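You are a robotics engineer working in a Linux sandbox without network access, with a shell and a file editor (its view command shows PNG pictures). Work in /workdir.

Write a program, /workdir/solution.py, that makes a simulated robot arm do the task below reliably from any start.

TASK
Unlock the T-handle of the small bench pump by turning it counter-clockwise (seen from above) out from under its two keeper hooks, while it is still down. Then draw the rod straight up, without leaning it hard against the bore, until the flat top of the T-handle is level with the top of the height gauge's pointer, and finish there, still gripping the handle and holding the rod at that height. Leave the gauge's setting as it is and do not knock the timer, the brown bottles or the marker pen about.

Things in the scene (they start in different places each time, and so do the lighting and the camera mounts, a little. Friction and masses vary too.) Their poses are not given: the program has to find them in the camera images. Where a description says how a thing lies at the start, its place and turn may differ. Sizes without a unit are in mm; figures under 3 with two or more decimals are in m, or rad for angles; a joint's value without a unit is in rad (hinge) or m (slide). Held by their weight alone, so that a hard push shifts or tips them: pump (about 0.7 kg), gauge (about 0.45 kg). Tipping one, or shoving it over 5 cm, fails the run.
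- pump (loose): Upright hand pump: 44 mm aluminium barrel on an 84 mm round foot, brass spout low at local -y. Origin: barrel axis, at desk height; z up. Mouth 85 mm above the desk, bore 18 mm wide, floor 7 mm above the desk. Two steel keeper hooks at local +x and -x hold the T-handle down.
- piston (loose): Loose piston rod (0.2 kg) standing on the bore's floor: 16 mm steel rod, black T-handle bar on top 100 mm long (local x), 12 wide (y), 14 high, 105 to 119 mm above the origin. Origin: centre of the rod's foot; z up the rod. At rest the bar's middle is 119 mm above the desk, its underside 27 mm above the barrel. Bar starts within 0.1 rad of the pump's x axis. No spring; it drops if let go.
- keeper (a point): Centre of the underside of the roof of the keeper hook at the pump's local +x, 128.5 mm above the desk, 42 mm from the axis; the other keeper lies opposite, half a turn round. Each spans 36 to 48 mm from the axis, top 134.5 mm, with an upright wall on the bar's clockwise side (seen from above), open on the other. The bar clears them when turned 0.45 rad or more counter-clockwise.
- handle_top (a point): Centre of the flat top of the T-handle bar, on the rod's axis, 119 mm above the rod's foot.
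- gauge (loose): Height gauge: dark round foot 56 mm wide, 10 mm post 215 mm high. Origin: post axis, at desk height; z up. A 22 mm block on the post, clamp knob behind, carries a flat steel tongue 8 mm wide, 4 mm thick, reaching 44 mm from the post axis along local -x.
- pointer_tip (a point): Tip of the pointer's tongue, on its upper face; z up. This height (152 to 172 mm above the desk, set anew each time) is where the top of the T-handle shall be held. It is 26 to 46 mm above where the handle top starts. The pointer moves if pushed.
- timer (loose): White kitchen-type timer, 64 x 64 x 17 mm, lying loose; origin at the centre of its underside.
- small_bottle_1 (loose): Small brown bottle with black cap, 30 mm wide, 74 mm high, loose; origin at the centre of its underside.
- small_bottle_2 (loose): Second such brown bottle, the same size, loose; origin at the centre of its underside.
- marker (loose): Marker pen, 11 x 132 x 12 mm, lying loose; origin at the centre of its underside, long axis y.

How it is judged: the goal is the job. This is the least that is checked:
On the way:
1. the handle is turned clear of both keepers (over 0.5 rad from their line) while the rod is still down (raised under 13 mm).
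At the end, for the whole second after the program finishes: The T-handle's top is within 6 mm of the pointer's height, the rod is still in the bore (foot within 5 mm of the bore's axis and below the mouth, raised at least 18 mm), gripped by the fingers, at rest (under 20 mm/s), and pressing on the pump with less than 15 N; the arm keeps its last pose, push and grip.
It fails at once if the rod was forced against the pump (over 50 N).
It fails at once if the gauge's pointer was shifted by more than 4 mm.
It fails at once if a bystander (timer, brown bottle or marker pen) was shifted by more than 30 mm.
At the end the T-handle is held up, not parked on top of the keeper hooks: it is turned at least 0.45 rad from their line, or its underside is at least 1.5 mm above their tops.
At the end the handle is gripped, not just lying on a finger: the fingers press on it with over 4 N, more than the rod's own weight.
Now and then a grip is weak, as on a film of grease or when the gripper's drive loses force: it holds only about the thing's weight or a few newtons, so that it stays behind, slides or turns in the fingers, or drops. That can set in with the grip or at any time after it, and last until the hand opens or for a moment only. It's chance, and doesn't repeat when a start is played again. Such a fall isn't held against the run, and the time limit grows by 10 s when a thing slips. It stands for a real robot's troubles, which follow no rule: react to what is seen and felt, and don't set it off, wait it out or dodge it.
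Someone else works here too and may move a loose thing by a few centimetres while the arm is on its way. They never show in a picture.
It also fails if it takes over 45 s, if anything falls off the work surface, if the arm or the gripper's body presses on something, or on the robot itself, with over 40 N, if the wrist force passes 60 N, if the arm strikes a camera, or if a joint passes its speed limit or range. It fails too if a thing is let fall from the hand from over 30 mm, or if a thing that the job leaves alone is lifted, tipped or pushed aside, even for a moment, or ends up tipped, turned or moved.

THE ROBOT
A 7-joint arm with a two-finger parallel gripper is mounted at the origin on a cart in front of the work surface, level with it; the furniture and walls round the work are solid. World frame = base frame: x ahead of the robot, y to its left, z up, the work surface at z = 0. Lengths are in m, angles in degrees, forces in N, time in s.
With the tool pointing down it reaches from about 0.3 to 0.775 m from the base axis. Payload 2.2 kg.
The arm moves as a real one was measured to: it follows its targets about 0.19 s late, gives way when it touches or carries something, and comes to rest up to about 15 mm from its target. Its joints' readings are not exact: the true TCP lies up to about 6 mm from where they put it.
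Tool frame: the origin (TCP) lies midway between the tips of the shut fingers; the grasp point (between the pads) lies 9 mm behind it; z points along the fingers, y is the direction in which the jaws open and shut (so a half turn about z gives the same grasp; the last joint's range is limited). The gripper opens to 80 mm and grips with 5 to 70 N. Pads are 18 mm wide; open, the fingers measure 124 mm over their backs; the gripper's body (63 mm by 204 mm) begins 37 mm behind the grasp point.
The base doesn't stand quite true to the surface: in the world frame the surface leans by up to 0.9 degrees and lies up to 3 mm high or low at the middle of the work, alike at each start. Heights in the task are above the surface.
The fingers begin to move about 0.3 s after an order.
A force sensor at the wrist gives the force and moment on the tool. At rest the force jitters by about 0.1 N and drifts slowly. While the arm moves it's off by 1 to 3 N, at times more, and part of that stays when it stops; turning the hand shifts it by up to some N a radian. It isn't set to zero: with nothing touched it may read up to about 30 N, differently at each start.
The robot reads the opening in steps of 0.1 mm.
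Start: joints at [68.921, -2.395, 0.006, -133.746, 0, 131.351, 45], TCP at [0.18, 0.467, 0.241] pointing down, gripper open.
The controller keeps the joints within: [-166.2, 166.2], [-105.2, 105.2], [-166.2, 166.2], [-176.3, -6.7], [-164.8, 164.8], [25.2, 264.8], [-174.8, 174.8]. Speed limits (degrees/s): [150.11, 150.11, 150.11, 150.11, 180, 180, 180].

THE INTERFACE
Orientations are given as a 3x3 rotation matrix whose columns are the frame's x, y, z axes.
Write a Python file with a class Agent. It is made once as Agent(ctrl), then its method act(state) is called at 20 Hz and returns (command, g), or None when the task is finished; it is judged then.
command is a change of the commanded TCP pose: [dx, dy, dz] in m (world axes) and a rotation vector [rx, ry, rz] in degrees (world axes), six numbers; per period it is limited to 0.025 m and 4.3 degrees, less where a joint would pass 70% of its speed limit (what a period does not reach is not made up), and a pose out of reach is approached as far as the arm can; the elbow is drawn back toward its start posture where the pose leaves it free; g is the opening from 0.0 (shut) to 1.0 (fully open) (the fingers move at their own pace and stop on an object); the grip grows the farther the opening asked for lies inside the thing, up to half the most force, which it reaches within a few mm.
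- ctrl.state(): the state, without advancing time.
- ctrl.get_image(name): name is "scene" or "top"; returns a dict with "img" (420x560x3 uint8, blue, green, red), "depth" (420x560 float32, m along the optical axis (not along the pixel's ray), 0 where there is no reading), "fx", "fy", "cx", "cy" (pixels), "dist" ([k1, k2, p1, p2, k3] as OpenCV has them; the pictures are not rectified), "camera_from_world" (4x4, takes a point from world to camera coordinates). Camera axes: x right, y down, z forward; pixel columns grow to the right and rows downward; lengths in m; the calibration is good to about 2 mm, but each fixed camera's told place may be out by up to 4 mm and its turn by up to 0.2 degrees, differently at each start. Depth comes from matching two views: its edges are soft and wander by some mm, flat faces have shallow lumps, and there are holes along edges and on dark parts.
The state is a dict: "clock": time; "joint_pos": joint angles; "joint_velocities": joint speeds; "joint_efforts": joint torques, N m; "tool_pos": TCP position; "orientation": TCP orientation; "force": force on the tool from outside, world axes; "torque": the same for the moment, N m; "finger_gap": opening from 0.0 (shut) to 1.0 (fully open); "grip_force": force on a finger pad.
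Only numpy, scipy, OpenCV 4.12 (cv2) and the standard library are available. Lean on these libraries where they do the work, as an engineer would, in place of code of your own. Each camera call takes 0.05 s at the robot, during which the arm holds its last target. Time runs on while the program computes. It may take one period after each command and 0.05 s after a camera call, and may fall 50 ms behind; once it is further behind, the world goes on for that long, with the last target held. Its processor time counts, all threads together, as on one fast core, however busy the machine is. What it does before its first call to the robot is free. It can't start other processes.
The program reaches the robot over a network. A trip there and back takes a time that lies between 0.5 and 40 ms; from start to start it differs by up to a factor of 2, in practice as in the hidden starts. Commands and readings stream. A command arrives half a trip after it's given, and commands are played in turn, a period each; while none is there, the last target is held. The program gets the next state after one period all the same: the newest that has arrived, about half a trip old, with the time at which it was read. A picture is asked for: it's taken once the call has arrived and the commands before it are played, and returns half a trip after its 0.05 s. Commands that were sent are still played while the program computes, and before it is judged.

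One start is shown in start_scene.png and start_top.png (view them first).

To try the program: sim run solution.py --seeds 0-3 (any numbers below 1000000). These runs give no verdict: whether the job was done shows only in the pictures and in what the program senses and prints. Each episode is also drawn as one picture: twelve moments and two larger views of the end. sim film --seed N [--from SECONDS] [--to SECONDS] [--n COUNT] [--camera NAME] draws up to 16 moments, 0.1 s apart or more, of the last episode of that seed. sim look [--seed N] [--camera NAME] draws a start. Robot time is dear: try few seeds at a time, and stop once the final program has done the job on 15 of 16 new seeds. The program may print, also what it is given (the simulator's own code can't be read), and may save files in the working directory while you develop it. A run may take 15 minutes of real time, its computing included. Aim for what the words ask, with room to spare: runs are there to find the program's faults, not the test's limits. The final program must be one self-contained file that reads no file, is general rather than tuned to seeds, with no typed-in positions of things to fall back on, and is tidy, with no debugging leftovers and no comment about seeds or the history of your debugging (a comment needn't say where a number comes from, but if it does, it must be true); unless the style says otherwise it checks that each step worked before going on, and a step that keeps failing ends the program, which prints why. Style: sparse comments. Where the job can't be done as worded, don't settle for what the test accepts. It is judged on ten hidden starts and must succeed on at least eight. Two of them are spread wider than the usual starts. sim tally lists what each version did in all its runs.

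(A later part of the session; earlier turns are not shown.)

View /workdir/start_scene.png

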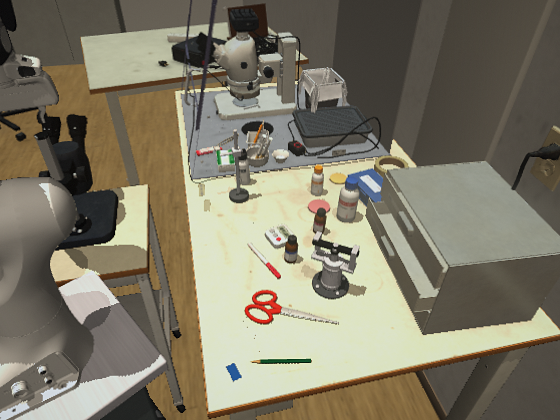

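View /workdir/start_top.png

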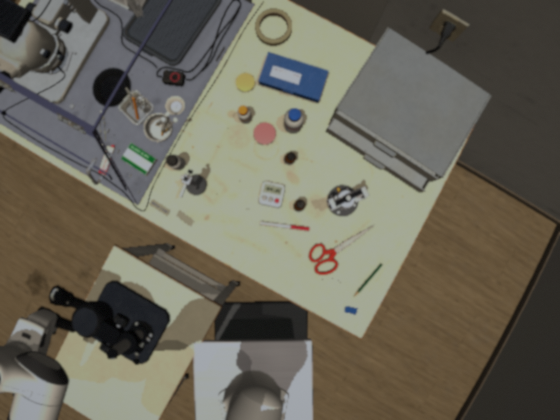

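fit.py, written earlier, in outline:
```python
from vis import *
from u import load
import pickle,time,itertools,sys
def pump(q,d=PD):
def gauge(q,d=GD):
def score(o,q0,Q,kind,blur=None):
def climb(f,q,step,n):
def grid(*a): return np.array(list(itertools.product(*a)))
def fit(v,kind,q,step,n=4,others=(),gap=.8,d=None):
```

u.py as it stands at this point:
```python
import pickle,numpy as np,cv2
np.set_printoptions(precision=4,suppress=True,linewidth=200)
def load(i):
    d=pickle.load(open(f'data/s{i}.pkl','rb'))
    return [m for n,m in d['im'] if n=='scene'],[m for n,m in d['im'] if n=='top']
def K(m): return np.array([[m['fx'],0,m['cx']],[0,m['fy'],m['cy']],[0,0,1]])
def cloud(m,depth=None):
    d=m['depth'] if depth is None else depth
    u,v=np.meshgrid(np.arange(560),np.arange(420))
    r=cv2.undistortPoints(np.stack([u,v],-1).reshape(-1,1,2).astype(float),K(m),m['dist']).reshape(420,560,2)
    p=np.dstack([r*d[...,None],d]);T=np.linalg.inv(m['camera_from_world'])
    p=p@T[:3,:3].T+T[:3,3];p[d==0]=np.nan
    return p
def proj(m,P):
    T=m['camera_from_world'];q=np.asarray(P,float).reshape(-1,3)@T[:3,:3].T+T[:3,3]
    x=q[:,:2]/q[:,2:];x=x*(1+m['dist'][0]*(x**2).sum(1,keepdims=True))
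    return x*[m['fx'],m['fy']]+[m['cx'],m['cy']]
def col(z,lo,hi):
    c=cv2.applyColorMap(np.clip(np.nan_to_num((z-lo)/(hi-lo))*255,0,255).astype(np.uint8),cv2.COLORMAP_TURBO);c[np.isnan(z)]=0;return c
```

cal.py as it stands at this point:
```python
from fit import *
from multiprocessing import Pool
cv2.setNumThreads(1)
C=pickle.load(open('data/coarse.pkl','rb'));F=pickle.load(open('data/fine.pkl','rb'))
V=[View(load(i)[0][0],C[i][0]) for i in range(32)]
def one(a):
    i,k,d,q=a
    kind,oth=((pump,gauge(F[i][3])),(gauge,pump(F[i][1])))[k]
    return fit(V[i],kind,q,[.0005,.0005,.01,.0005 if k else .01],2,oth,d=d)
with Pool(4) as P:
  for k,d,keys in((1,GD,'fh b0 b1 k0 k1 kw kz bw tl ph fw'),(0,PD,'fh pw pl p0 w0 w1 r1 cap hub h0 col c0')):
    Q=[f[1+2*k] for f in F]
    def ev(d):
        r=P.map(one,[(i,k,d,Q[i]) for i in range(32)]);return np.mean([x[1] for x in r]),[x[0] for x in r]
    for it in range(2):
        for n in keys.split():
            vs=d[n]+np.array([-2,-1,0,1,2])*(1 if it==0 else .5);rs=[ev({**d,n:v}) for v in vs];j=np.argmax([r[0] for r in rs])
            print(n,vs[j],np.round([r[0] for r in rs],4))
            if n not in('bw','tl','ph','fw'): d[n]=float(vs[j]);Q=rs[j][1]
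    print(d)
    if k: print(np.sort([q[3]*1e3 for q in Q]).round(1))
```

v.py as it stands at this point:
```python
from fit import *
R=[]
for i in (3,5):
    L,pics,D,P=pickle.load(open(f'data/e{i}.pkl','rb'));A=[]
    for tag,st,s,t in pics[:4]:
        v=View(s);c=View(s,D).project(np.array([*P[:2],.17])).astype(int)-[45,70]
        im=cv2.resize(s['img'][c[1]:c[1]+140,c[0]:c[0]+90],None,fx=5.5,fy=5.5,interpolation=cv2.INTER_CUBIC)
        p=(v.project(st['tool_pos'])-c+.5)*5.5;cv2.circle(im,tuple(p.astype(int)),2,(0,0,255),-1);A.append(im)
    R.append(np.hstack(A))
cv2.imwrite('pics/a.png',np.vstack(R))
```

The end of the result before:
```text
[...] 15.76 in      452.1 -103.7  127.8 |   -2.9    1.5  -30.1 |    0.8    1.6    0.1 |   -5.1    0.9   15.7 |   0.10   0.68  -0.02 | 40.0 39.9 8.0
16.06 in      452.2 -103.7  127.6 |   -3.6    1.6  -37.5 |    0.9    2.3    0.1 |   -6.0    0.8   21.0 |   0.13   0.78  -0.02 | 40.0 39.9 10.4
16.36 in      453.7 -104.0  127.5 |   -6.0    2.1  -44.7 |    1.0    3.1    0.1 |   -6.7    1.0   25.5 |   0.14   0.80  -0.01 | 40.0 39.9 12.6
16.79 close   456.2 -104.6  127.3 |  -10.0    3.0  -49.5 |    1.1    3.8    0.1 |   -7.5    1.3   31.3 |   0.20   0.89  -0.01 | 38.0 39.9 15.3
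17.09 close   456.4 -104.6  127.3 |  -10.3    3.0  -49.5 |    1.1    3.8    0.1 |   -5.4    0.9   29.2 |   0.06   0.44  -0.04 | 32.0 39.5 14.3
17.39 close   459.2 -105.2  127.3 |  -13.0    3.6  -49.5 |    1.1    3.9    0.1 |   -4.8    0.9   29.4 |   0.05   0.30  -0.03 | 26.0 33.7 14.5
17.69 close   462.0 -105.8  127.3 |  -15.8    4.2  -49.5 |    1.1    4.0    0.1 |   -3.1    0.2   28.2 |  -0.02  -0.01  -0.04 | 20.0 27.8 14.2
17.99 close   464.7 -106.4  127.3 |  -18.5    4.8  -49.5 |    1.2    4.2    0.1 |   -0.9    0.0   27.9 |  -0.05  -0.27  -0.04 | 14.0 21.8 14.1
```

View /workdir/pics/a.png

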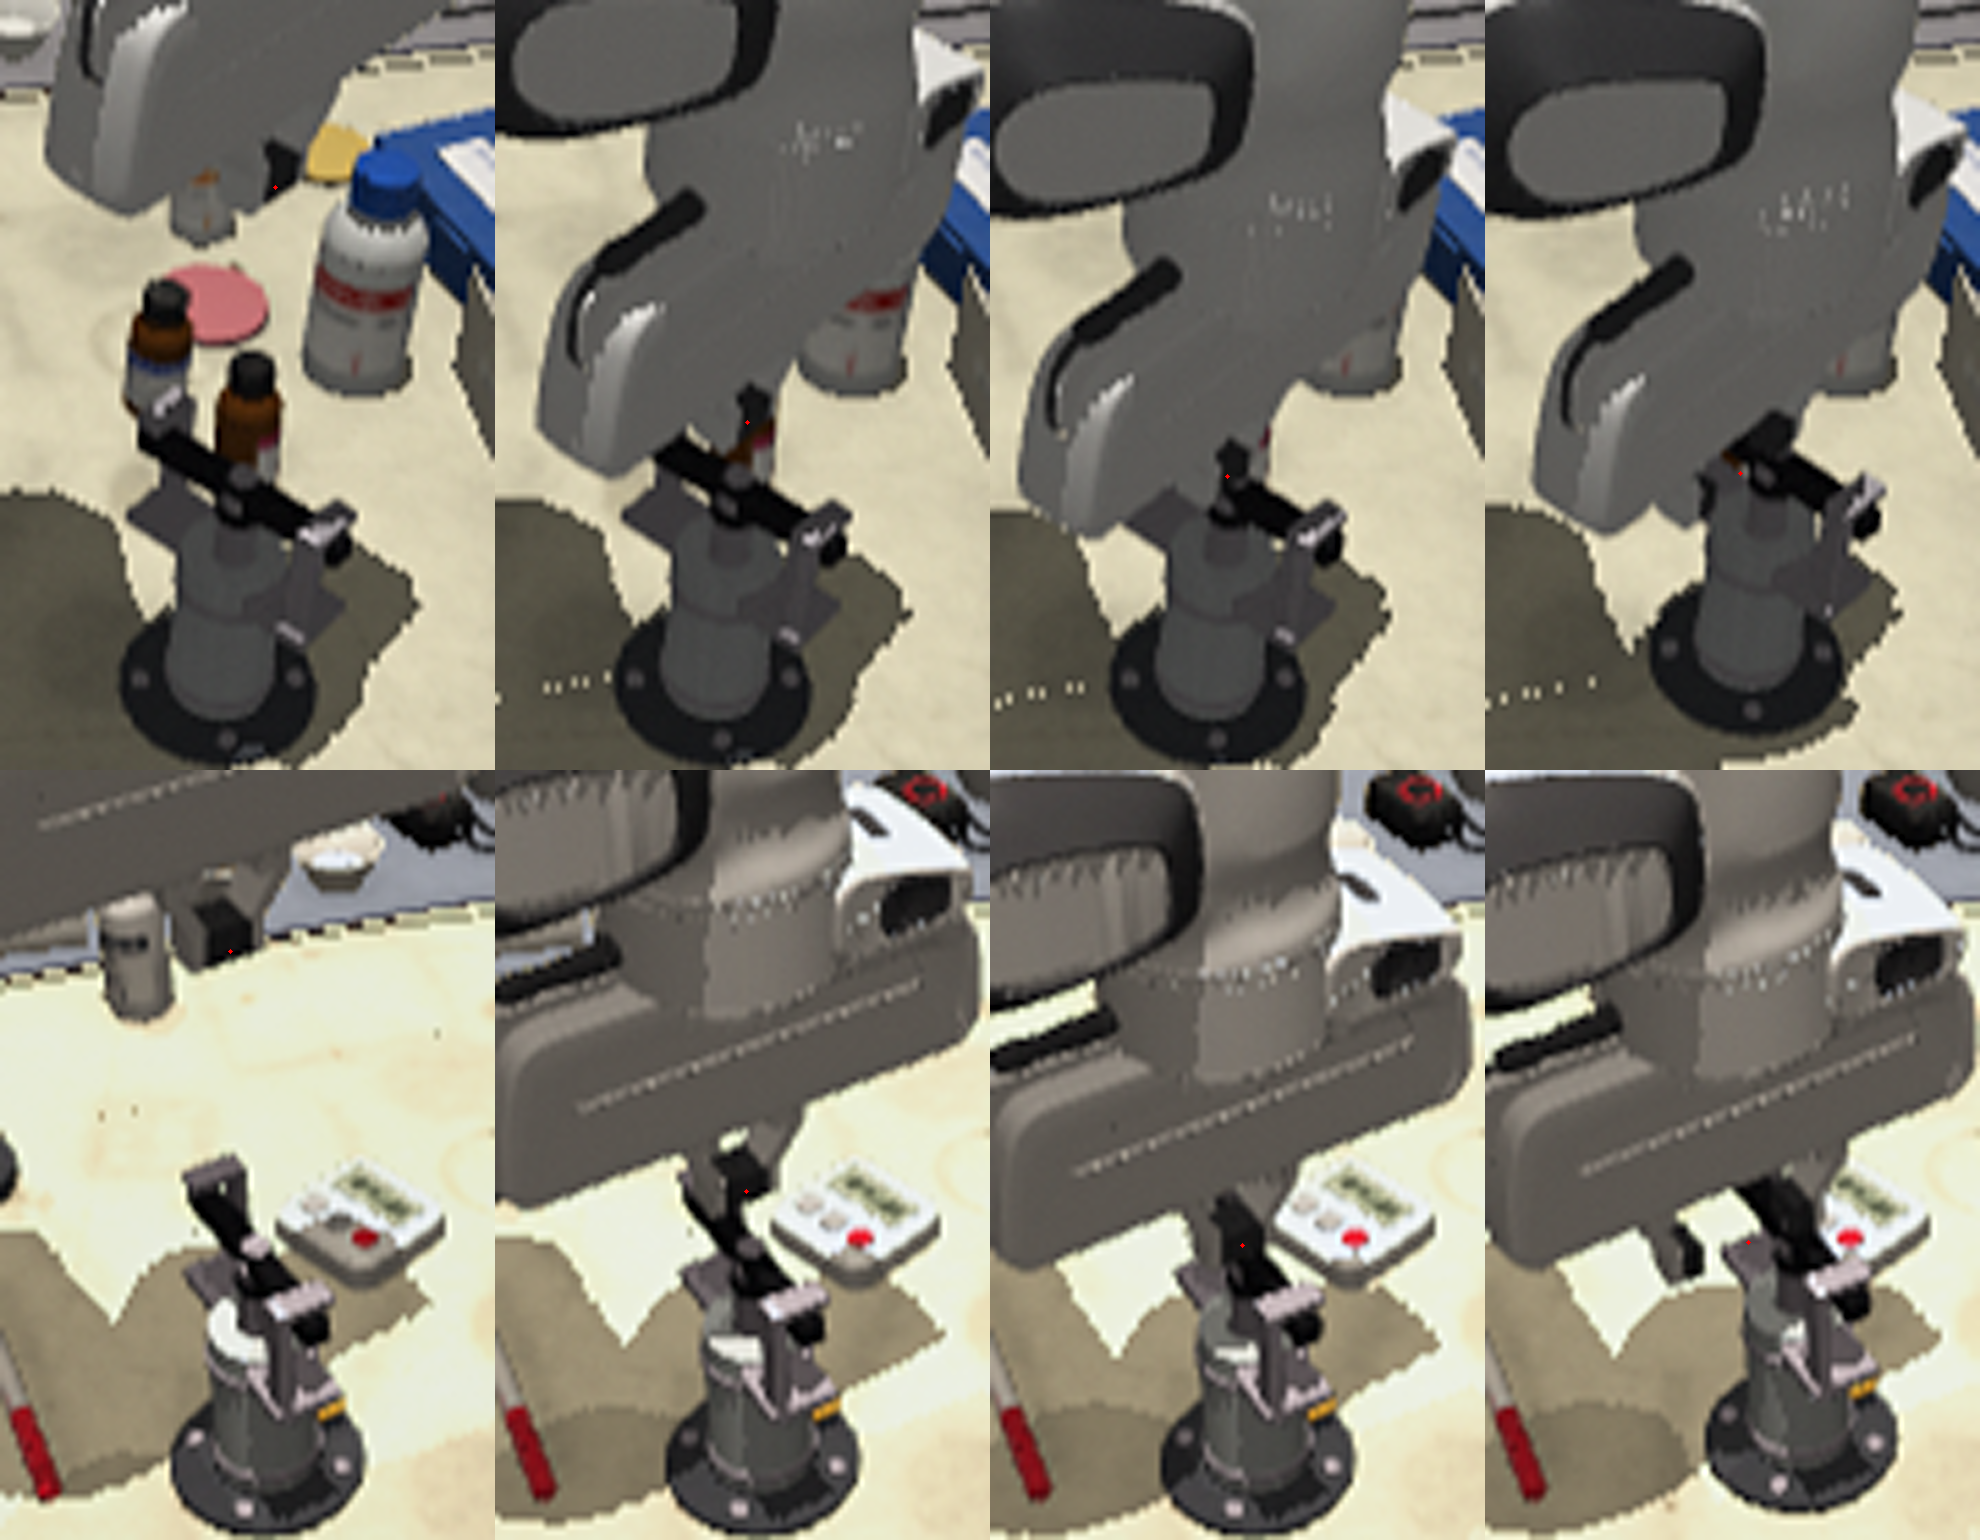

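```bash
cd /workdir; cat > v.py <<'E'
from fit import *
from u import col
C=pickle.load(open('data/coarse.pkl','rb'));F=pickle.load(open('data/fine.pkl','rb'))
def dist(p,xy,a):
    q=(p-[*xy,0])@turn(a);d=np.maximum(abs(q[:,:2])-[.0315,.102],0);return np.hypot(*d.T).min()
for i in range(32):
    S,T=load(i);D=C[i][0];pt,ps,gt,gs=F[i]
    c=View(T[0],D).cloud();c=c[(c[:,2]>.15)&(np.hypot(*(c[:,:2]-pt[:2]).T)<.25)&(np.hypot(*(c[:,:2]-gt[:2]).T)>.06)]
    g=np.concatenate([p@R.T+t for s,R,t,_ in gauge(gs)[1:] for p,_ in s.edges(np.array([1,1,1.]))])
    A=np.array([ps[3]-ps[2],.2,.4,.65,.8,1.0])+ps[2]
    print(i,pt[:2].round(3),'cab',[round(dist(c,pt[:2],a)*1e3) if len(c) else 999 for a in A],'gauge',[round(dist(g,ps[:2],a)*1e3) for a in A])
S,T=load(7);D=C[7][0]
R=[]
for m in (S[0],T[0]):
    c=View(m,D).cloud();u=(c[:,:2]-[.62,-.33])@turn(np.radians(-30))[:2,:2];k=(abs(u[:,1])<.08)&(abs(u[:,0])<.12)&(c[:,2]>-.01)
    im=np.zeros((750,720,3),np.uint8)
    for z in np.arange(0,.25,.02): cv2.line(im,(0,int(740-z*3000)),(720,int(740-z*3000)),(70,70,70));cv2.putText(im,'%.2f'%z,(0,int(740-z*3000)),0,.4,(255,255,255))
    for a,z in zip(u[k,0],c[k,2]): cv2.circle(im,(int(360+a*3000),int(740-z*3000)),1,(0,255,0))
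    R.append(im)
cv2.imwrite('pics/a.png',np.hstack(R+[cv2.resize(T[0]['img'][100:250,300:400],(500,750),interpolation=cv2.INTER_CUBIC)]))
E
python3 v.py
cat > kin.py <<'E'
import numpy as np,pickle
from scipy.spatial.transform import Rotation as Ro
np.set_printoptions(precision=2,suppress=True,linewidth=200)
DH=[(0,.333,0),(0,0,-90),(0,.316,90),(.0825,0,90),(-.0825,.384,-90),(0,0,90),(.088,0,90)]
def jac(q,tcp):
    T=np.eye(4);J=[]
    for (a,d,al),th in zip(DH,np.radians(q)):
        al=np.radians(al);ca,sa,c,s=np.cos(al),np.sin(al),np.cos(th),np.sin(th)
        T=T@np.array([[c,-s,0,a],[s*ca,c*ca,-sa,-sa*d],[s*sa,c*sa,ca,ca*d],[0,0,0,1]])
        J.append(np.r_[np.cross(T[:3,2],tcp-T[:3,3]),T[:3,2]])
    return np.array(J).T,T
if __name__=='__main__':
  for f in (3,5):
    L=pickle.load(open(f'data/e{f}.pkl','rb'))[0]
    for tag,s,p,R,g in L[:240:5]:
        J,T=jac(s['joint_pos'],s['tool_pos']);e=np.r_[p-s['tool_pos'],Ro.from_matrix(R@s['orientation'].T).as_rotvec()]
        print('%.2f'%s['clock'],tag,s['joint_pos'].round(1),np.degrees(np.linalg.pinv(J)@e),s['joint_velocities'].round(1))
    print((s['tool_pos']-T[:3,3])@T[:3,:3]*1e3)
E
python3 kin.py
```

View /workdir/pics/a.png

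```text
0 [0.541 0.157] cab [92, 86, 74, 53, 38, 23] gauge [207, 222, 237, 238, 230, 210]
1 [ 0.54  -0.069] cab [174, 188, 189, 171, 157, 142] gauge [95, 71, 56, 45, 46, 50]
2 [0.55  0.044] cab [191, 191, 181, 159, 145, 129] gauge [48, 56, 55, 48, 42, 32]
3 [ 0.529 -0.225] cab [51, 59, 74, 98, 111, 105] gauge [167, 149, 129, 110, 103, 97]
4 [0.664 0.074] cab [105, 126, 119, 99, 91, 89] gauge [300, 300, 284, 260, 249, 236]
5 [ 0.452 -0.102] cab [999, 999, 999, 999, 999, 999] gauge [193, 193, 182, 159, 145, 130]
6 [0.501 0.021] cab [999, 999, 999, 999, 999, 999] gauge [58, 49, 31, 8, 0, 0]
7 [ 0.595 -0.229] cab [0, 0, 0, 6, 14, 32] gauge [253, 271, 272, 254, 240, 224]
8 [0.506 0.151] cab [51, 53, 54, 50, 55, 69] gauge [219, 195, 177, 159, 153, 151]
9 [ 0.523 -0.113] cab [135, 160, 179, 183, 168, 151] gauge [56, 50, 35, 14, 0, 0]
10 [ 0.484 -0.025] cab [999, 999, 999, 999, 999, 999] gauge [58, 70, 82, 86, 85, 75]
11 [ 0.478 -0.01 ] cab [999, 999, 999, 999, 999, 999] gauge [52, 58, 74, 99, 111, 121]
12 [ 0.569 -0.174] cab [40, 38, 41, 58, 71, 90] gauge [178, 182, 176, 155, 140, 124]
13 [ 0.556 -0.185] cab [52, 51, 60, 77, 88, 107] gauge [233, 228, 211, 188, 176, 164]
14 [ 0.503 -0.101] cab [173, 188, 203, 201, 187, 168] gauge [35, 24, 12, 16, 16, 12]
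15 [0.51  0.015] cab [999, 999, 999, 999, 999, 999] gauge [143, 160, 175, 176, 167, 148]
16 [ 0.454 -0.088] cab [999, 999, 999, 999, 999, 999] gauge [153, 138, 120, 97, 87, 80]
17 [0.558 0.007] cab [999, 999, 999, 999, 999, 999] gauge [109, 98, 81, 58, 46, 35]
18 [ 0.528 -0.131] cab [95, 93, 95, 107, 118, 136] gauge [193, 204, 222, 229, 223, 206]
19 [ 0.559 -0.162] cab [60, 55, 56, 63, 73, 90] gauge [186, 204, 208, 193, 179, 161]
20 [ 0.57  -0.134] cab [68, 89, 109, 127, 133, 122] gauge [84, 90, 85, 65, 51, 34]
21 [0.568 0.057] cab [175, 176, 169, 150, 135, 118] gauge [141, 133, 114, 94, 82, 73]
22 [ 0.507 -0.24 ] cab [62, 78, 93, 111, 121, 105] gauge [279, 261, 243, 224, 215, 208]
23 [ 0.483 -0.001] cab [999, 999, 999, 999, 999, 999] gauge [67, 86, 106, 123, 129, 132]
24 [ 0.447 -0.083] cab [999, 999, 999, 999, 999, 999] gauge [34, 26, 7, 0, 0, 0]
25 [ 0.509 -0.053] cab [999, 999, 999, 999, 999, 999] gauge [112, 118, 114, 98, 84, 65]
26 [0.555 0.059] cab [136, 124, 110, 102, 103, 106] gauge [192, 181, 168, 161, 159, 162]
27 [ 0.5   -0.252] cab [45, 52, 61, 77, 91, 110] gauge [281, 285, 274, 250, 237, 223]
28 [0.673 0.08 ] cab [102, 118, 124, 108, 103, 88] gauge [165, 158, 143, 119, 107, 95]
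29 [0.602 0.009] cab [207, 209, 204, 184, 169, 152] gauge [233, 229, 214, 190, 178, 166]
30 [ 0.449 -0.024] cab [999, 999, 999, 999, 999, 999] gauge [151, 147, 136, 112, 99, 84]
31 [ 0.578 -0.139] cab [65, 80, 99, 119, 127, 126] gauge [172, 163, 146, 122, 111, 101]
0.00 up [  68.9   -2.4   -0.  -133.7    0.   131.4   45. ] [-0.   -0.11  0.    0.07 -0.   -0.18  0.  ] [ 0.   0.1 -0.  -0.1 -0.  -0.1 -0. ]
0.31 up [  68.9   -2.5   -0.  -133.6   -0.   131.4   45. ] [ 0.   -3.08  0.    2.   -0.   -5.19  0.  ] [-0.1 -0.7 -0.3  2.4 -0.2  0.1  0.2]
0.56 up [  68.9   -4.1   -0.  -131.3   -0.   127.5   45. ] [ 0.   -5.03  0.    3.43 -0.   -8.67  0.  ] [  0.1 -12.8  -0.1  15.7   0.2 -28.9  -0. ]
0.81 up [  68.9   -7.7   -0.  -127.     0.   120.    45. ] [ 0.   -2.06  0.    2.31 -0.   -4.94  0.  ] [ -0.  -12.9   0.2  15.4  -0.1 -25.4   0. ]
1.06 via [  68.9   -9.6   -0.1 -124.9   -0.   116.6   45. ] [-0.79 -2.42 -1.27 -2.24 -0.22 -1.33 -3.33] [-0.2 -3.  -1.4 -0.  -0.3 -2.7 -0. ]
1.31 via [  68.2  -10.4   -1.5 -125.9   -0.   116.1   41.9] [-2.18 -7.63 -3.41 -7.7  -1.2  -0.51 -8.83] [ -6.9  -9.1 -10.7 -11.6  -1.6  -0.7 -25.6]
1.56 via [  65.4  -14.8   -5.3 -130.4   -1.4  115.8   33. ] [ -3.07 -10.1   -5.01  -9.49  -2.76  -0.52 -12.04] [-14.5 -23.9 -19.7 -22.   -9.   -2.4 -44.2]
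1.81 via [  61.   -21.2  -11.  -135.9   -4.4  115.1   20.4] [ -3.69  -8.72  -6.25  -7.24  -4.33  -1.   -13.6 ] [-20.6 -24.7 -25.  -19.7 -15.1  -2.9 -55.5]
2.06 via [  55.3  -26.2  -17.3 -139.4   -8.3  114.6    5.8] [ -3.55  -4.93  -6.61  -3.08  -4.66  -1.36 -13.44] [-24.1 -14.2 -25.3  -8.3 -15.   -1.  -60.1]
2.31 via [  49.4  -28.   -23.1 -140.1  -11.4  114.5   -8.8] [ -2.26  -0.99  -5.54   0.43  -3.4   -1.18 -11.01] [-22.6  -1.7 -19.7   0.1  -8.6   0.  -54.7]
2.56 via [  44.5  -28.   -26.8 -139.5  -12.5  114.5  -20.6] [-0.6   1.48 -2.87  2.02 -1.69 -0.61 -5.94] [-17.3   2.2  -8.7   4.9  -0.4   0.  -37.8]
2.81 over [  41.1  -26.9  -27.3 -138.3  -12.5  114.5  -26.8] [-0.69  1.68 -2.33  0.87 -1.14  0.58 -3.6 ] [ -9.1   5.2   1.5   3.    0.1  -0.1 -12.5]
3.06 over [  37.5  -25.2  -27.2 -137.9  -12.5  115.3  -31. ] [-2.79  3.3  -7.33  1.1  -1.87  3.05 -9.24] [-22.3   9.9  -4.6   1.    0.1   9.5 -28.3]
3.31 over [  31.4  -21.1  -31.5 -136.7  -12.4  119.   -41.4] [ -2.07   8.31  -9.99   4.68   0.92   4.05 -13.02] [-24.4  24.6 -25.7  10.9   5.1  17.7 -52. ]
3.56 over [  25.5  -12.5  -37.6 -132.    -7.8  123.1  -56. ] [ -0.41  13.14  -8.42   8.4    6.58   2.86 -13.8 ] [-23.3  43.1 -19.9  25.9  30.4  12.8 -61.6]
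3.81 over [  19.    -1.2  -39.8 -124.6    0.5  124.6  -69.7] [-1.53  9.5  -2.08  6.42  6.25  0.39 -7.83] [-25.4  43.2   0.   30.6  29.5   0.8 -42. ]
4.06 over [  13.8    6.3  -38.  -119.2    4.5  124.7  -75.3] [-0.37  1.81  0.29  1.54  1.82 -0.14 -1.53] [-15.1  14.1  13.4   9.7   3.3   0.   -4.2]
4.43 down [   9.5    7.4  -33.4 -118.1    4.6  124.7  -75.4] [-0.29  0.42  0.04  0.25  0.96  0.2  -0.88] [-6.9 -0.1  6.3  0.8  0.1 -0.1  0. ]
4.68 down [   7.6    7.5  -31.5 -118.1    4.6  124.7  -75.4] [-0.42  1.92  0.23 -1.22  1.8   3.05 -1.44] [-10.5   1.2  10.5   0.1  -0.1   0.7  -0.1]
4.93 down [   4.8    8.8  -28.6 -118.8    4.8  126.8  -75.4] [-0.69  3.23  0.51 -2.44  2.96  5.33 -2.28] [-11.4   9.3  12.2  -6.6   3.1  15.8  -1. ]
5.18 down [   1.9   11.8  -25.5 -120.5    6.   131.4  -76.1] [-0.94  3.47  0.84 -1.79  3.31  5.05 -2.62] [-11.5  13.6  12.4  -6.3   5.9  18.8  -3.8]
5.43 down [  -0.8   15.1  -22.6 -121.7    7.3  135.6  -76.9] [-0.95  2.36  0.91 -0.92  2.69  3.42 -2.24] [-10.6  12.   11.2  -2.7   3.9  14.1  -2.6]
5.68 down [  -3.2   17.4  -20.  -121.9    7.7  138.   -77.2] [-0.64  0.21  0.55 -0.57  1.54  1.32 -1.49] [-8.5  4.9  8.5  0.1 -0.   4.6 -0.1]
5.93 down [  -5.1   17.7  -18.2 -121.9    7.7  138.5  -77.2] [-0.36 -0.25  0.29 -0.58  0.8   0.94 -1.  ] [-6.7  0.1  6.5  0.2  0.   1.1  0.2]
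6.18 down [  -6.6   17.7  -16.6 -121.9    7.7  138.7  -77.2] [-0.13 -0.37  0.07 -0.59  0.17  0.82 -0.56] [-5.8 -0.1  6.1  0.1  0.   0.4  0. ]
6.43 down [  -8.1   17.7  -15.2 -121.9    7.7  138.8  -77.2] [ 0.08 -0.48 -0.14 -0.61 -0.41  0.73 -0.17] [-5.5  0.1  5.7  0.1 -0.2  0.5 -0. ]
6.68 settle [  -9.4   17.7  -13.8 -121.9    7.3  138.9  -77.2] [ 0.27 -0.78 -0.33 -0.84 -0.87  0.91  0.26] [-5.   0.   5.1 -0.  -2.   0.5 -0. ]
6.93 settle [ -10.6   17.7  -12.7 -121.9    6.7  139.2  -77.2] [ 0.46 -1.22 -0.46 -1.23 -1.05  0.95  0.88] [-4.5 -0.3  4.1  0.1 -2.9  1.4 -0. ]
7.18 settle [ -11.6   17.5  -11.8 -121.9    5.9  139.4  -77. ] [ 0.59 -1.48 -0.5  -1.62 -1.01  1.    1.46] [-3.6 -1.   3.6  0.  -2.9 -0.1  2. ]
7.43 settle [ -12.4   17.3  -10.8 -121.9    5.3  139.4  -76.4] [ 0.56 -1.55 -0.46 -2.   -0.9   1.18  1.43] [-3.2 -0.6  3.6  0.  -2.2  0.1  2.9]
7.68 settle [ -13.2   17.1  -10.  -122.1    4.8  139.4  -75.8] [ 0.49 -1.59 -0.42 -2.19 -0.84  1.3   1.24] [-3.2 -0.7  3.2 -1.5 -1.7  0.6  1.9]
7.93 settle [ -14.    16.9   -9.2 -122.4    4.4  139.6  -75.4] [ 0.45 -1.53 -0.4  -2.02 -0.83  1.22  1.13] [-3.1 -0.9  3.2 -1.1 -1.3  0.6  1.1]
8.18 settle [ -14.8   16.8   -8.4 -122.6    4.1  139.7  -75.2] [ 0.43 -1.43 -0.39 -1.84 -0.84  1.15  1.12] [-2.9 -0.4  2.9 -0.3 -1.4  0.3  0.7]
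8.43 settle [ -15.5   16.7   -7.7 -122.7    3.8  139.7  -75. ] [ 0.43 -1.35 -0.39 -1.76 -0.85  1.13  1.13] [-2.7 -0.2  2.6  0.  -1.3  0.1  0.5]
8.81 touch [ -16.3   16.7   -6.9 -122.7    3.5  139.8  -74.8] [ 0.41 -1.19 -0.37 -1.77 -0.81  1.29  1.12] [-1.  -0.1  0.9 -0.  -0.2  0.1  0.3]
9.06 touch [ -16.7   16.7   -6.5 -122.8    3.3  139.9  -74.7] [ 0.39 -0.94 -0.36 -1.72 -0.77  1.45  1.09] [-2.  -0.2  2.  -0.7 -0.8  1.2  0.4]
9.31 touch [ -17.2   16.7   -6.  -123.     3.1  140.2  -74.5] [ 0.38 -0.68 -0.35 -1.52 -0.76  1.47  1.09] [-2.   0.1  2.  -0.9 -0.7  1.   0.5]
9.56 touch [ -17.6   16.7   -5.5 -123.3    3.   140.5  -74.4] [ 0.38 -0.42 -0.35 -1.33 -0.76  1.5   1.09] [-1.9  0.   1.9 -1.  -0.6  1.2  0.3]
9.81 touch [ -18.1   16.7   -5.1 -123.5    2.8  140.8  -74.3] [ 0.37 -0.15 -0.34 -1.14 -0.75  1.54  1.09] [-1.6 -0.1  1.8 -1.1 -0.9  0.9  0.3]
10.06 touch [ -18.5   16.7   -4.7 -123.7    2.7  141.1  -74.2] [ 0.36  0.11 -0.34 -0.95 -0.74  1.57  1.09] [-1.6 -0.1  1.5 -0.8 -0.6  1.2  0.5]
10.31 touch [ -18.8   16.8   -4.3 -123.9    2.5  141.4  -74.1] [ 0.36  0.3  -0.34 -0.81 -0.73  1.59  1.08] [-1.3  0.7  1.3 -0.4 -0.4  1.5  0.3]
10.56 touch [ -19.1   17.    -4.  -124.     2.4  141.7  -74.1] [ 0.36  0.32 -0.34 -0.78 -0.72  1.58  1.08] [-1.2  1.2  1.4 -0.4 -0.5  1.1  0.3]
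10.81 touch [ -19.4   17.3   -3.7 -124.     2.3  142.   -74. ] [ 0.37  0.31 -0.35 -0.78 -0.71  1.58  1.07] [-1.1  1.1  1.2 -0.2 -0.4  1.1  0.2]
11.06 touch [ -19.7   17.6   -3.4 -124.     2.2  142.3  -73.9] [ 0.37  0.32 -0.35 -0.77 -0.7   1.58  1.06] [-0.9  1.2  0.9 -0.2 -0.3  1.5  0.1]
11.31 touch [ -19.9   17.9   -3.2 -124.     2.1  142.6  -73.8] [ 0.37  0.32 -0.36 -0.77 -0.69  1.58  1.06] [-0.9  1.1  0.9 -0.1 -0.3  1.2  0.2]
11.56 touch [ -20.1   18.1   -3.  -124.1    2.   142.9  -73.8] [ 0.38  0.33 -0.36 -0.76 -0.68  1.58  1.05] [-0.9  1.1  0.7 -0.1 -0.3  1.2  0.4]
11.81 touch [ -20.3   18.4   -2.8 -124.1    2.   143.2  -73.7] [ 0.38  0.33 -0.37 -0.76 -0.67  1.58  1.04] [-0.8  1.   0.7 -0.1 -0.5  1.3  0.2]
12.06 touch [ -20.5   18.7   -2.6 -124.1    1.9  143.6  -73.7] [ 0.38  0.34 -0.37 -0.75 -0.66  1.58  1.03] [-0.6  1.2  0.7 -0.1 -0.4  1.3  0.3]
[  0.   -0.  219.2]
0.00 up [  68.9   -2.4   -0.  -133.7    0.   131.4   45. ] [-0.   -0.11  0.    0.07 -0.   -0.18  0.  ] [-0.1 -0.2  0.1 -0.   0.1 -0.2 -0.1]
0.31 up [  68.9   -2.5   -0.  -133.6   -0.   131.4   45. ] [ 0.   -3.09  0.    2.01 -0.   -5.19  0.  ] [ 0.1 -0.4  0.1  1.9 -0.3 -0.   0.1]
0.56 up [  68.9   -4.    -0.  -131.4    0.   127.7   45. ] [-0.   -5.18  0.    3.52 -0.   -8.91  0.  ] [  0.1 -12.4   0.1  15.6   0.1 -28.5   0.1]
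0.81 up [  68.9   -7.6   -0.  -127.1   -0.   120.2   45. ] [-0.   -2.19  0.    2.42 -0.   -5.15  0.  ] [  0.1 -13.2  -0.1  15.6   0.1 -26.3   0.1]
1.06 via [  68.9   -9.6   -0.1 -124.9    0.   116.6   45. ] [-0.86 -2.45 -1.21 -2.25 -0.21 -1.33 -2.38] [ 0.  -3.2 -1.2  0.   0.1 -2.7 -0.1]
1.31 via [  68.2  -10.4   -1.3 -125.8   -0.   116.1   43.1] [-2.41 -7.75 -3.33 -7.86 -1.11 -0.45 -6.66] [ -7.2  -8.5 -10.  -11.2  -0.5  -0.5 -18. ]
1.56 via [  65.3  -14.6   -4.9 -130.3   -1.1  115.9   36.7] [ -3.52 -10.36  -4.84  -9.79  -2.63  -0.46  -9.07] [-15.6 -23.7 -18.3 -22.2  -8.   -2.  -32.4]
1.81 via [  60.5  -21.   -10.2 -135.7   -3.9  115.2   27.3] [ -4.36  -8.93  -5.99  -7.53  -4.12  -0.96 -10.37] [-22.3 -24.7 -23.  -19.9 -13.6  -2.8 -41.6]
2.06 via [  54.3  -26.   -16.1 -139.4   -7.5  114.7   16.2] [ -4.32  -4.96  -6.33  -3.24  -4.43  -1.31 -10.47] [-26.1 -14.1 -23.5  -8.8 -13.6  -0.8 -46.2]
2.31 via [  47.9  -27.7  -21.5 -140.2  -10.3  114.7    4.8] [-2.92 -0.86 -5.32  0.39 -3.22 -1.1  -8.72] [-24.4  -1.3 -18.5  -0.1  -7.8  -0.1 -43.1]
2.56 via [  42.6  -27.6  -25.  -139.6  -11.3  114.7   -4.5] [-0.97  1.66 -2.78  2.09 -1.58 -0.56 -4.79] [-18.4   2.5  -8.3   5.1  -0.3   0.  -30.6]
2.81 over [  39.   -26.4  -25.6 -138.3  -11.3  114.7   -9.6] [-0.46  1.16 -1.37  0.27 -0.93  0.54 -2.25] [ -8.8   5.1   1.3   3.2  -0.1   0.2 -10.1]
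3.06 over [  36.2  -25.2  -24.9 -138.1  -11.3  115.   -12.2] [-2.06  0.62 -4.12 -1.88 -1.76  3.14 -5.18] [-15.7   6.    0.    0.   -0.1   4.5 -16.4]
3.31 over [  30.9  -23.3  -25.7 -138.8  -11.3  117.5  -18.2] [-2.58  1.62 -5.66 -2.22 -1.7   4.61 -7.13] [-22.7   9.2  -9.3  -4.9  -0.   15.  -29.6]
3.56 over [  25.5  -20.4  -28.6 -139.7  -11.3  121.6  -26. ] [-1.6   3.37 -5.09 -0.41 -0.24  4.23 -6.79] [-20.3  14.3 -11.4  -1.2   0.1  16.3 -31.2]
3.81 over [  20.9  -16.7  -30.6 -139.8  -10.7  125.4  -33. ] [-0.18  2.79 -2.56  0.71  1.33  2.16 -3.94] [-16.7  13.9  -2.8  -0.1   5.9  12.5 -23.3]
4.06 over [  17.8  -14.2  -30.3 -139.6   -9.3  127.1  -36.7] [ 0.43  0.81 -0.35  0.62  1.07  0.46 -1.04] [-9.5  5.3  6.5  1.5  4.4  1.5 -6.2]
4.44 down [  14.3  -13.5  -26.7 -139.3   -8.   127.1  -37.6] [ 0.24  0.76 -0.48  0.16  1.05  0.9  -1.09] [-5.7  0.4  5.5  0.1  1.4 -0.  -1.2]
4.69 down [  12.9  -13.1  -25.4 -139.3   -7.5  127.5  -38.1] [ 0.37  2.46 -0.84 -1.46  1.49  4.05 -1.44] [-7.6  4.4  7.   0.1  3.8  5.2 -3.2]
4.94 down [  11.   -10.8  -23.7 -140.2   -6.1  130.6  -39.1] [ 0.41  3.9  -0.98 -2.78  2.04  6.43 -1.86] [-7.7 13.   6.3 -7.1  6.5 19.5 -5. ]
5.19 down [   9.2   -6.9  -22.2 -142.2   -4.2  136.2  -40.5] [ 0.4   4.53 -0.73 -2.1   2.74  6.35 -2.36] [-6.8 17.6  6.3 -7.7  8.5 23.3 -6.4]
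5.44 down [   7.5   -2.5  -20.5 -143.7   -2.   141.6  -42.2] [ 0.17  3.43 -0.23 -1.03  2.77  4.38 -2.36] [-6.4 16.7  6.8 -3.5  8.6 18.3 -6.1]
5.69 down [   5.9    0.8  -18.7 -144.1   -0.4  144.8  -43.3] [-0.08  0.6  -0.   -0.53  1.68  1.5  -1.6 ] [-6.5  8.4  6.9 -0.2  3.2  6.4 -2.3]
5.94 down [   4.3    1.5  -17.1 -144.1   -0.2  145.3  -43.5] [-0.1  -0.11  0.02 -0.52  1.42  0.98 -1.41] [-6.2  0.2  5.9  0.1  0.1  0.4 -0.1]
6.19 down [   2.8    1.5  -15.7 -144.1   -0.2  145.3  -43.5] [-0.08 -0.12  0.03 -0.52  1.36  0.96 -1.36] [-5.6 -0.1  5.5 -0.  -0.1  0.   0.1]
6.44 down [   1.5    1.5  -14.4 -144.1   -0.2  145.3  -43.5] [-0.08 -0.13  0.02 -0.52  1.3   0.96 -1.32] [-5.  -0.1  5.   0.1  0.   0.1 -0.2]
6.69 settle [   0.3    1.5  -13.2 -144.1   -0.2  145.4  -43.5] [-0.11 -0.18  0.03 -0.71  1.7   1.29 -1.75] [-4.7 -0.   4.7 -0.2  0.1  0.1  0. ]
6.94 settle [  -0.8    1.5  -12.1 -144.1    0.1  145.6  -43.8] [-0.12 -0.26  0.04 -1.02  2.02  1.56 -2.05] [-4.6 -0.   4.4 -0.1  2.6  1.1 -2.7]
7.19 settle [  -1.9    1.5  -11.1 -144.1    0.8  145.9  -44.5] [-0.09 -0.34  0.04 -1.27  1.71  1.59 -1.7 ] [-3.9  0.1  4.  -0.7  1.8  1.2 -2.1]
7.44 settle [  -2.8    1.5  -10.2 -144.3    1.1  146.2  -44.8] [-0.07 -0.42  0.04 -1.23  1.43  1.41 -1.41] [-3.3  0.1  3.4 -1.   0.7  1.  -0.4]
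7.69 settle [  -3.6    1.5   -9.3 -144.5    1.1  146.3  -44.8] [-0.07 -0.51  0.03 -1.13  1.32  1.25 -1.29] [-3.   0.1  3.2 -0.3  0.1  0.4 -0.1]
7.94 settle [  -4.4    1.5   -8.6 -144.5    1.1  146.4  -44.8] [-0.07 -0.6   0.03 -1.13  1.2   1.18 -1.18] [-3.1 -0.1  2.8  0.   0.1  0.2  0.1]
8.19 settle [  -5.1    1.5   -7.9 -144.5    1.1  146.4  -44.8] [-0.06 -0.69  0.02 -1.15  1.07  1.14 -1.06] [-2.5  0.1  2.7  0.1 -0.2  0.  -0.2]
8.44 settle [  -5.7    1.5   -7.3 -144.5    1.1  146.4  -44.8] [-0.05 -0.78  0.02 -1.18  0.93  1.1  -0.93] [-2.4  0.1  2.3  0.1  0.1  0.1 -0.2]
8.82 touch [  -6.5    1.5   -6.5 -144.5    1.1  146.4  -44.8] [-0.05 -0.61  0.02 -1.22  0.9   1.32 -0.9 ] [-0.8 -0.   0.7 -0.1  0.   0.  -0.1]
9.07 touch [  -6.8    1.5   -6.2 -144.6    1.1  146.5  -44.8] [-0.05 -0.27  0.03 -1.22  0.97  1.58 -0.96] [-1.9  0.2  1.7 -0.8 -0.1  1.1 -0.1]
9.32 touch [  -7.3    1.5   -5.7 -144.8    1.1  146.8  -44.8] [-0.05  0.09  0.03 -1.03  1.04  1.66 -1.01] [-1.9 -0.1  1.8 -1.2  0.1  1.5  0. ]
9.57 touch [  -7.7    1.5   -5.2 -145.     1.1  147.2  -44.8] [-0.05  0.39  0.04 -0.86  1.1   1.7  -1.05] [-1.7  0.8  1.8 -0.5 -0.2  1.3  0.1]
9.82 touch [  -8.1    1.8   -4.8 -145.1    1.1  147.6  -44.8] [-0.06  0.45  0.06 -0.81  1.15  1.7  -1.1 ] [-1.5  1.4  1.4 -0.2 -0.   1.5  0.1]
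10.07 touch [  -8.5    2.2   -4.5 -145.2    1.1  148.   -44.8] [-0.07  0.43  0.07 -0.81  1.2   1.69 -1.14] [-1.5  1.6  1.3 -0.2  0.1  1.6  0.1]
10.32 touch [  -8.8    2.6   -4.1 -145.2    1.1  148.4  -44.8] [-0.09  0.44  0.09 -0.8   1.24  1.69 -1.17] [-1.2  1.5  1.4 -0.1 -0.1  1.7  0. ]
10.57 touch [  -9.1    2.9   -3.8 -145.2    1.1  148.8  -44.8] [-0.1   0.44  0.11 -0.8   1.28  1.7  -1.2 ] [-1.2  1.4  1.1  0.1  0.1  1.4 -0.1]
10.82 touch [  -9.4    3.3   -3.5 -145.3    1.1  149.2  -44.8] [-0.12  0.45  0.13 -0.79  1.32  1.7  -1.23] [-1.2  1.2  1.   0.1 -0.   1.6  0. ]
11.07 touch [  -9.7    3.7   -3.2 -145.3    1.1  149.6  -44.8] [-0.13  0.46  0.15 -0.79  1.35  1.7  -1.26] [-1.   1.4  1.  -0.3  0.   1.6  0.1]
11.32 touch [  -9.9    4.    -3.  -145.3    1.1  150.   -44.8] [-0.15  0.46  0.17 -0.78  1.38  1.7  -1.28] [-0.8  1.3  0.9 -0.  -0.1  1.5 -0.1]
11.57 touch [ -10.2    4.4   -2.8 -145.3    1.1  150.4  -44.8] [-0.17  0.47  0.19 -0.78  1.4   1.7  -1.31] [-0.8  1.4  1.1 -0.3  0.1  1.3  0.1]
11.82 touch [ -10.4    4.8   -2.6 -145.4    1.1  150.8  -44.8] [-0.19  0.48  0.21 -0.77  1.42  1.7  -1.33] [-0.6  1.6  0.8 -0.  -0.1  1.6 -0.1]
12.07 touch [ -10.6    5.2   -2.4 -145.4    1.1  151.2  -44.8] [-0.21  0.48  0.23 -0.77  1.44  1.69 -1.35] [-0.7  0.7  0.6  0.4 -0.2  3.2  0. ]
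[  0.   -0.  219.2]
```

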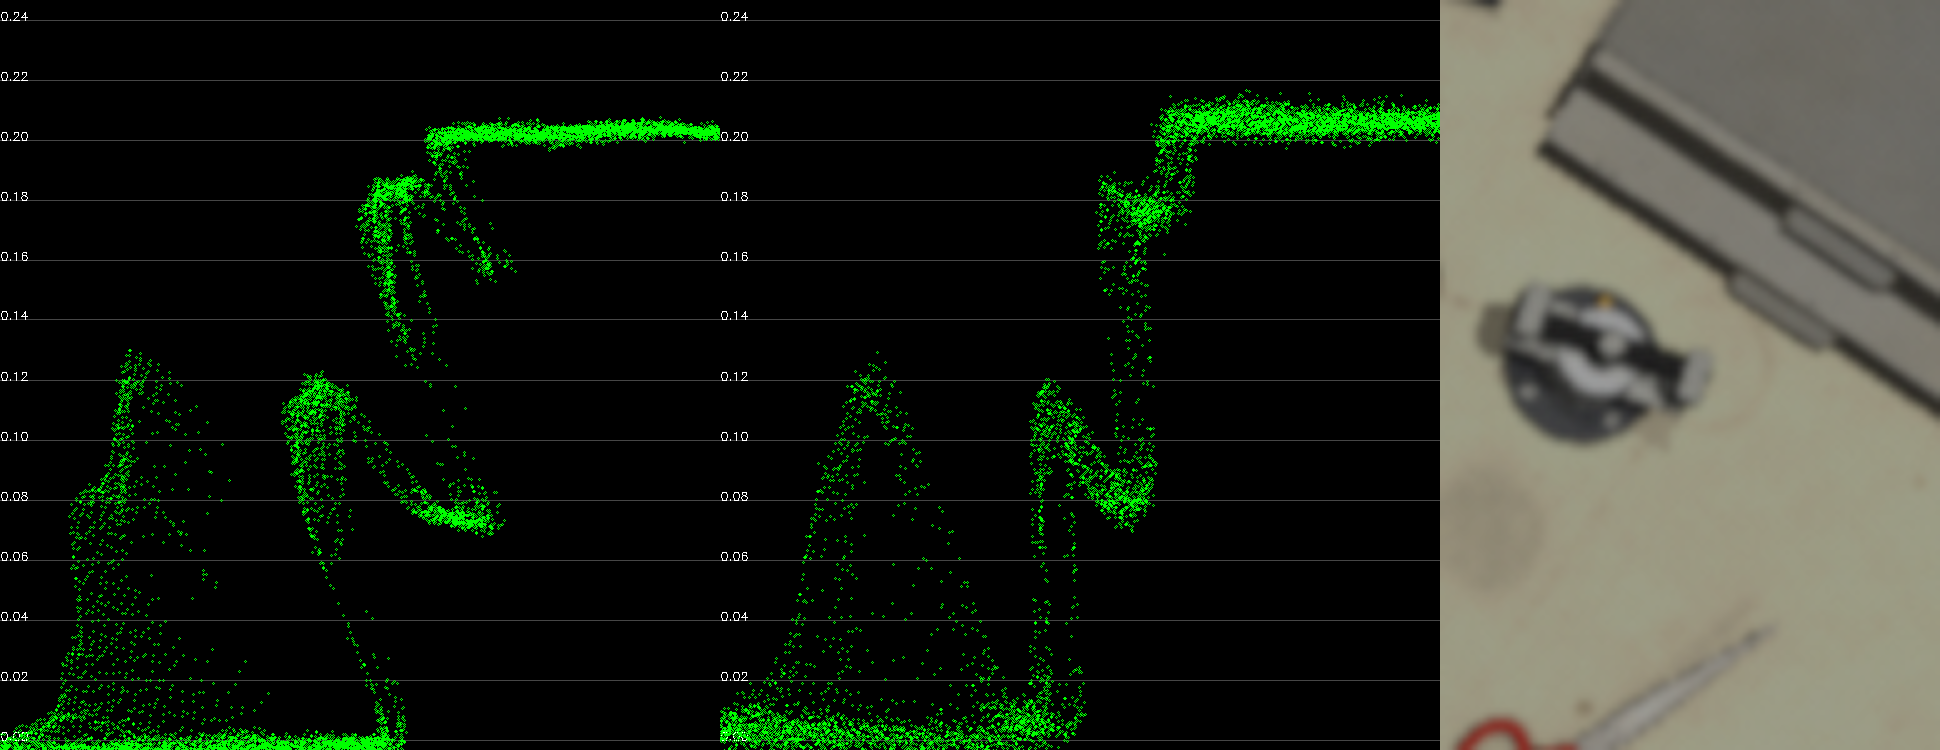

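```bash
cd /workdir; cat > v.py <<'E'
from kin import *
import cv2
Kq=np.diag([40,30,50,25,35,25,10.]);Kx=np.diag([400,400,400,15,15,15.])
X=[];V=[]
for f in (3,5):
    L=pickle.load(open(f'data/e{f}.pkl','rb'))[0]
    for k in range(3,235):
        s=L[k][1];_,_,p,R,_=L[k-2]
        J,T=jac(s['joint_pos'],s['tool_pos']);e=np.r_[p-s['tool_pos'],Ro.from_matrix(R@s['orientation'].T).as_rotvec()]
        X.append((J.T@Kx@J+Kq)@np.linalg.pinv(J)@e);V.append(s['joint_velocities'])
X=np.array(X);V=np.array(V)
ims=[]
for j in range(8):
    im=np.full((400,480,3),255,np.uint8)
    if j<7:
      for t in range(-3,4): cv2.line(im,(0,200-t*60),(480,200-t*60),(200,200,200))
      cv2.line(im,(240,0),(240,400),(0,0,0));cv2.putText(im,'j%d  +-8deg/s, 1Nm grid'%(j+1),(5,15),0,.5,(0,0,0))
      for k,(x,v) in enumerate(zip(X[:,j],V[:,j])): cv2.circle(im,(int(240+v*30),int(200-x*60)),2,(255,0,0) if k<232 else (0,0,255),-1)
    ims.append(im)
cv2.imwrite('pics/a.png',np.vstack([np.hstack(ims[:4]),np.hstack(ims[4:])]))
E
python3 v.py
```

View /workdir/pics/a.png

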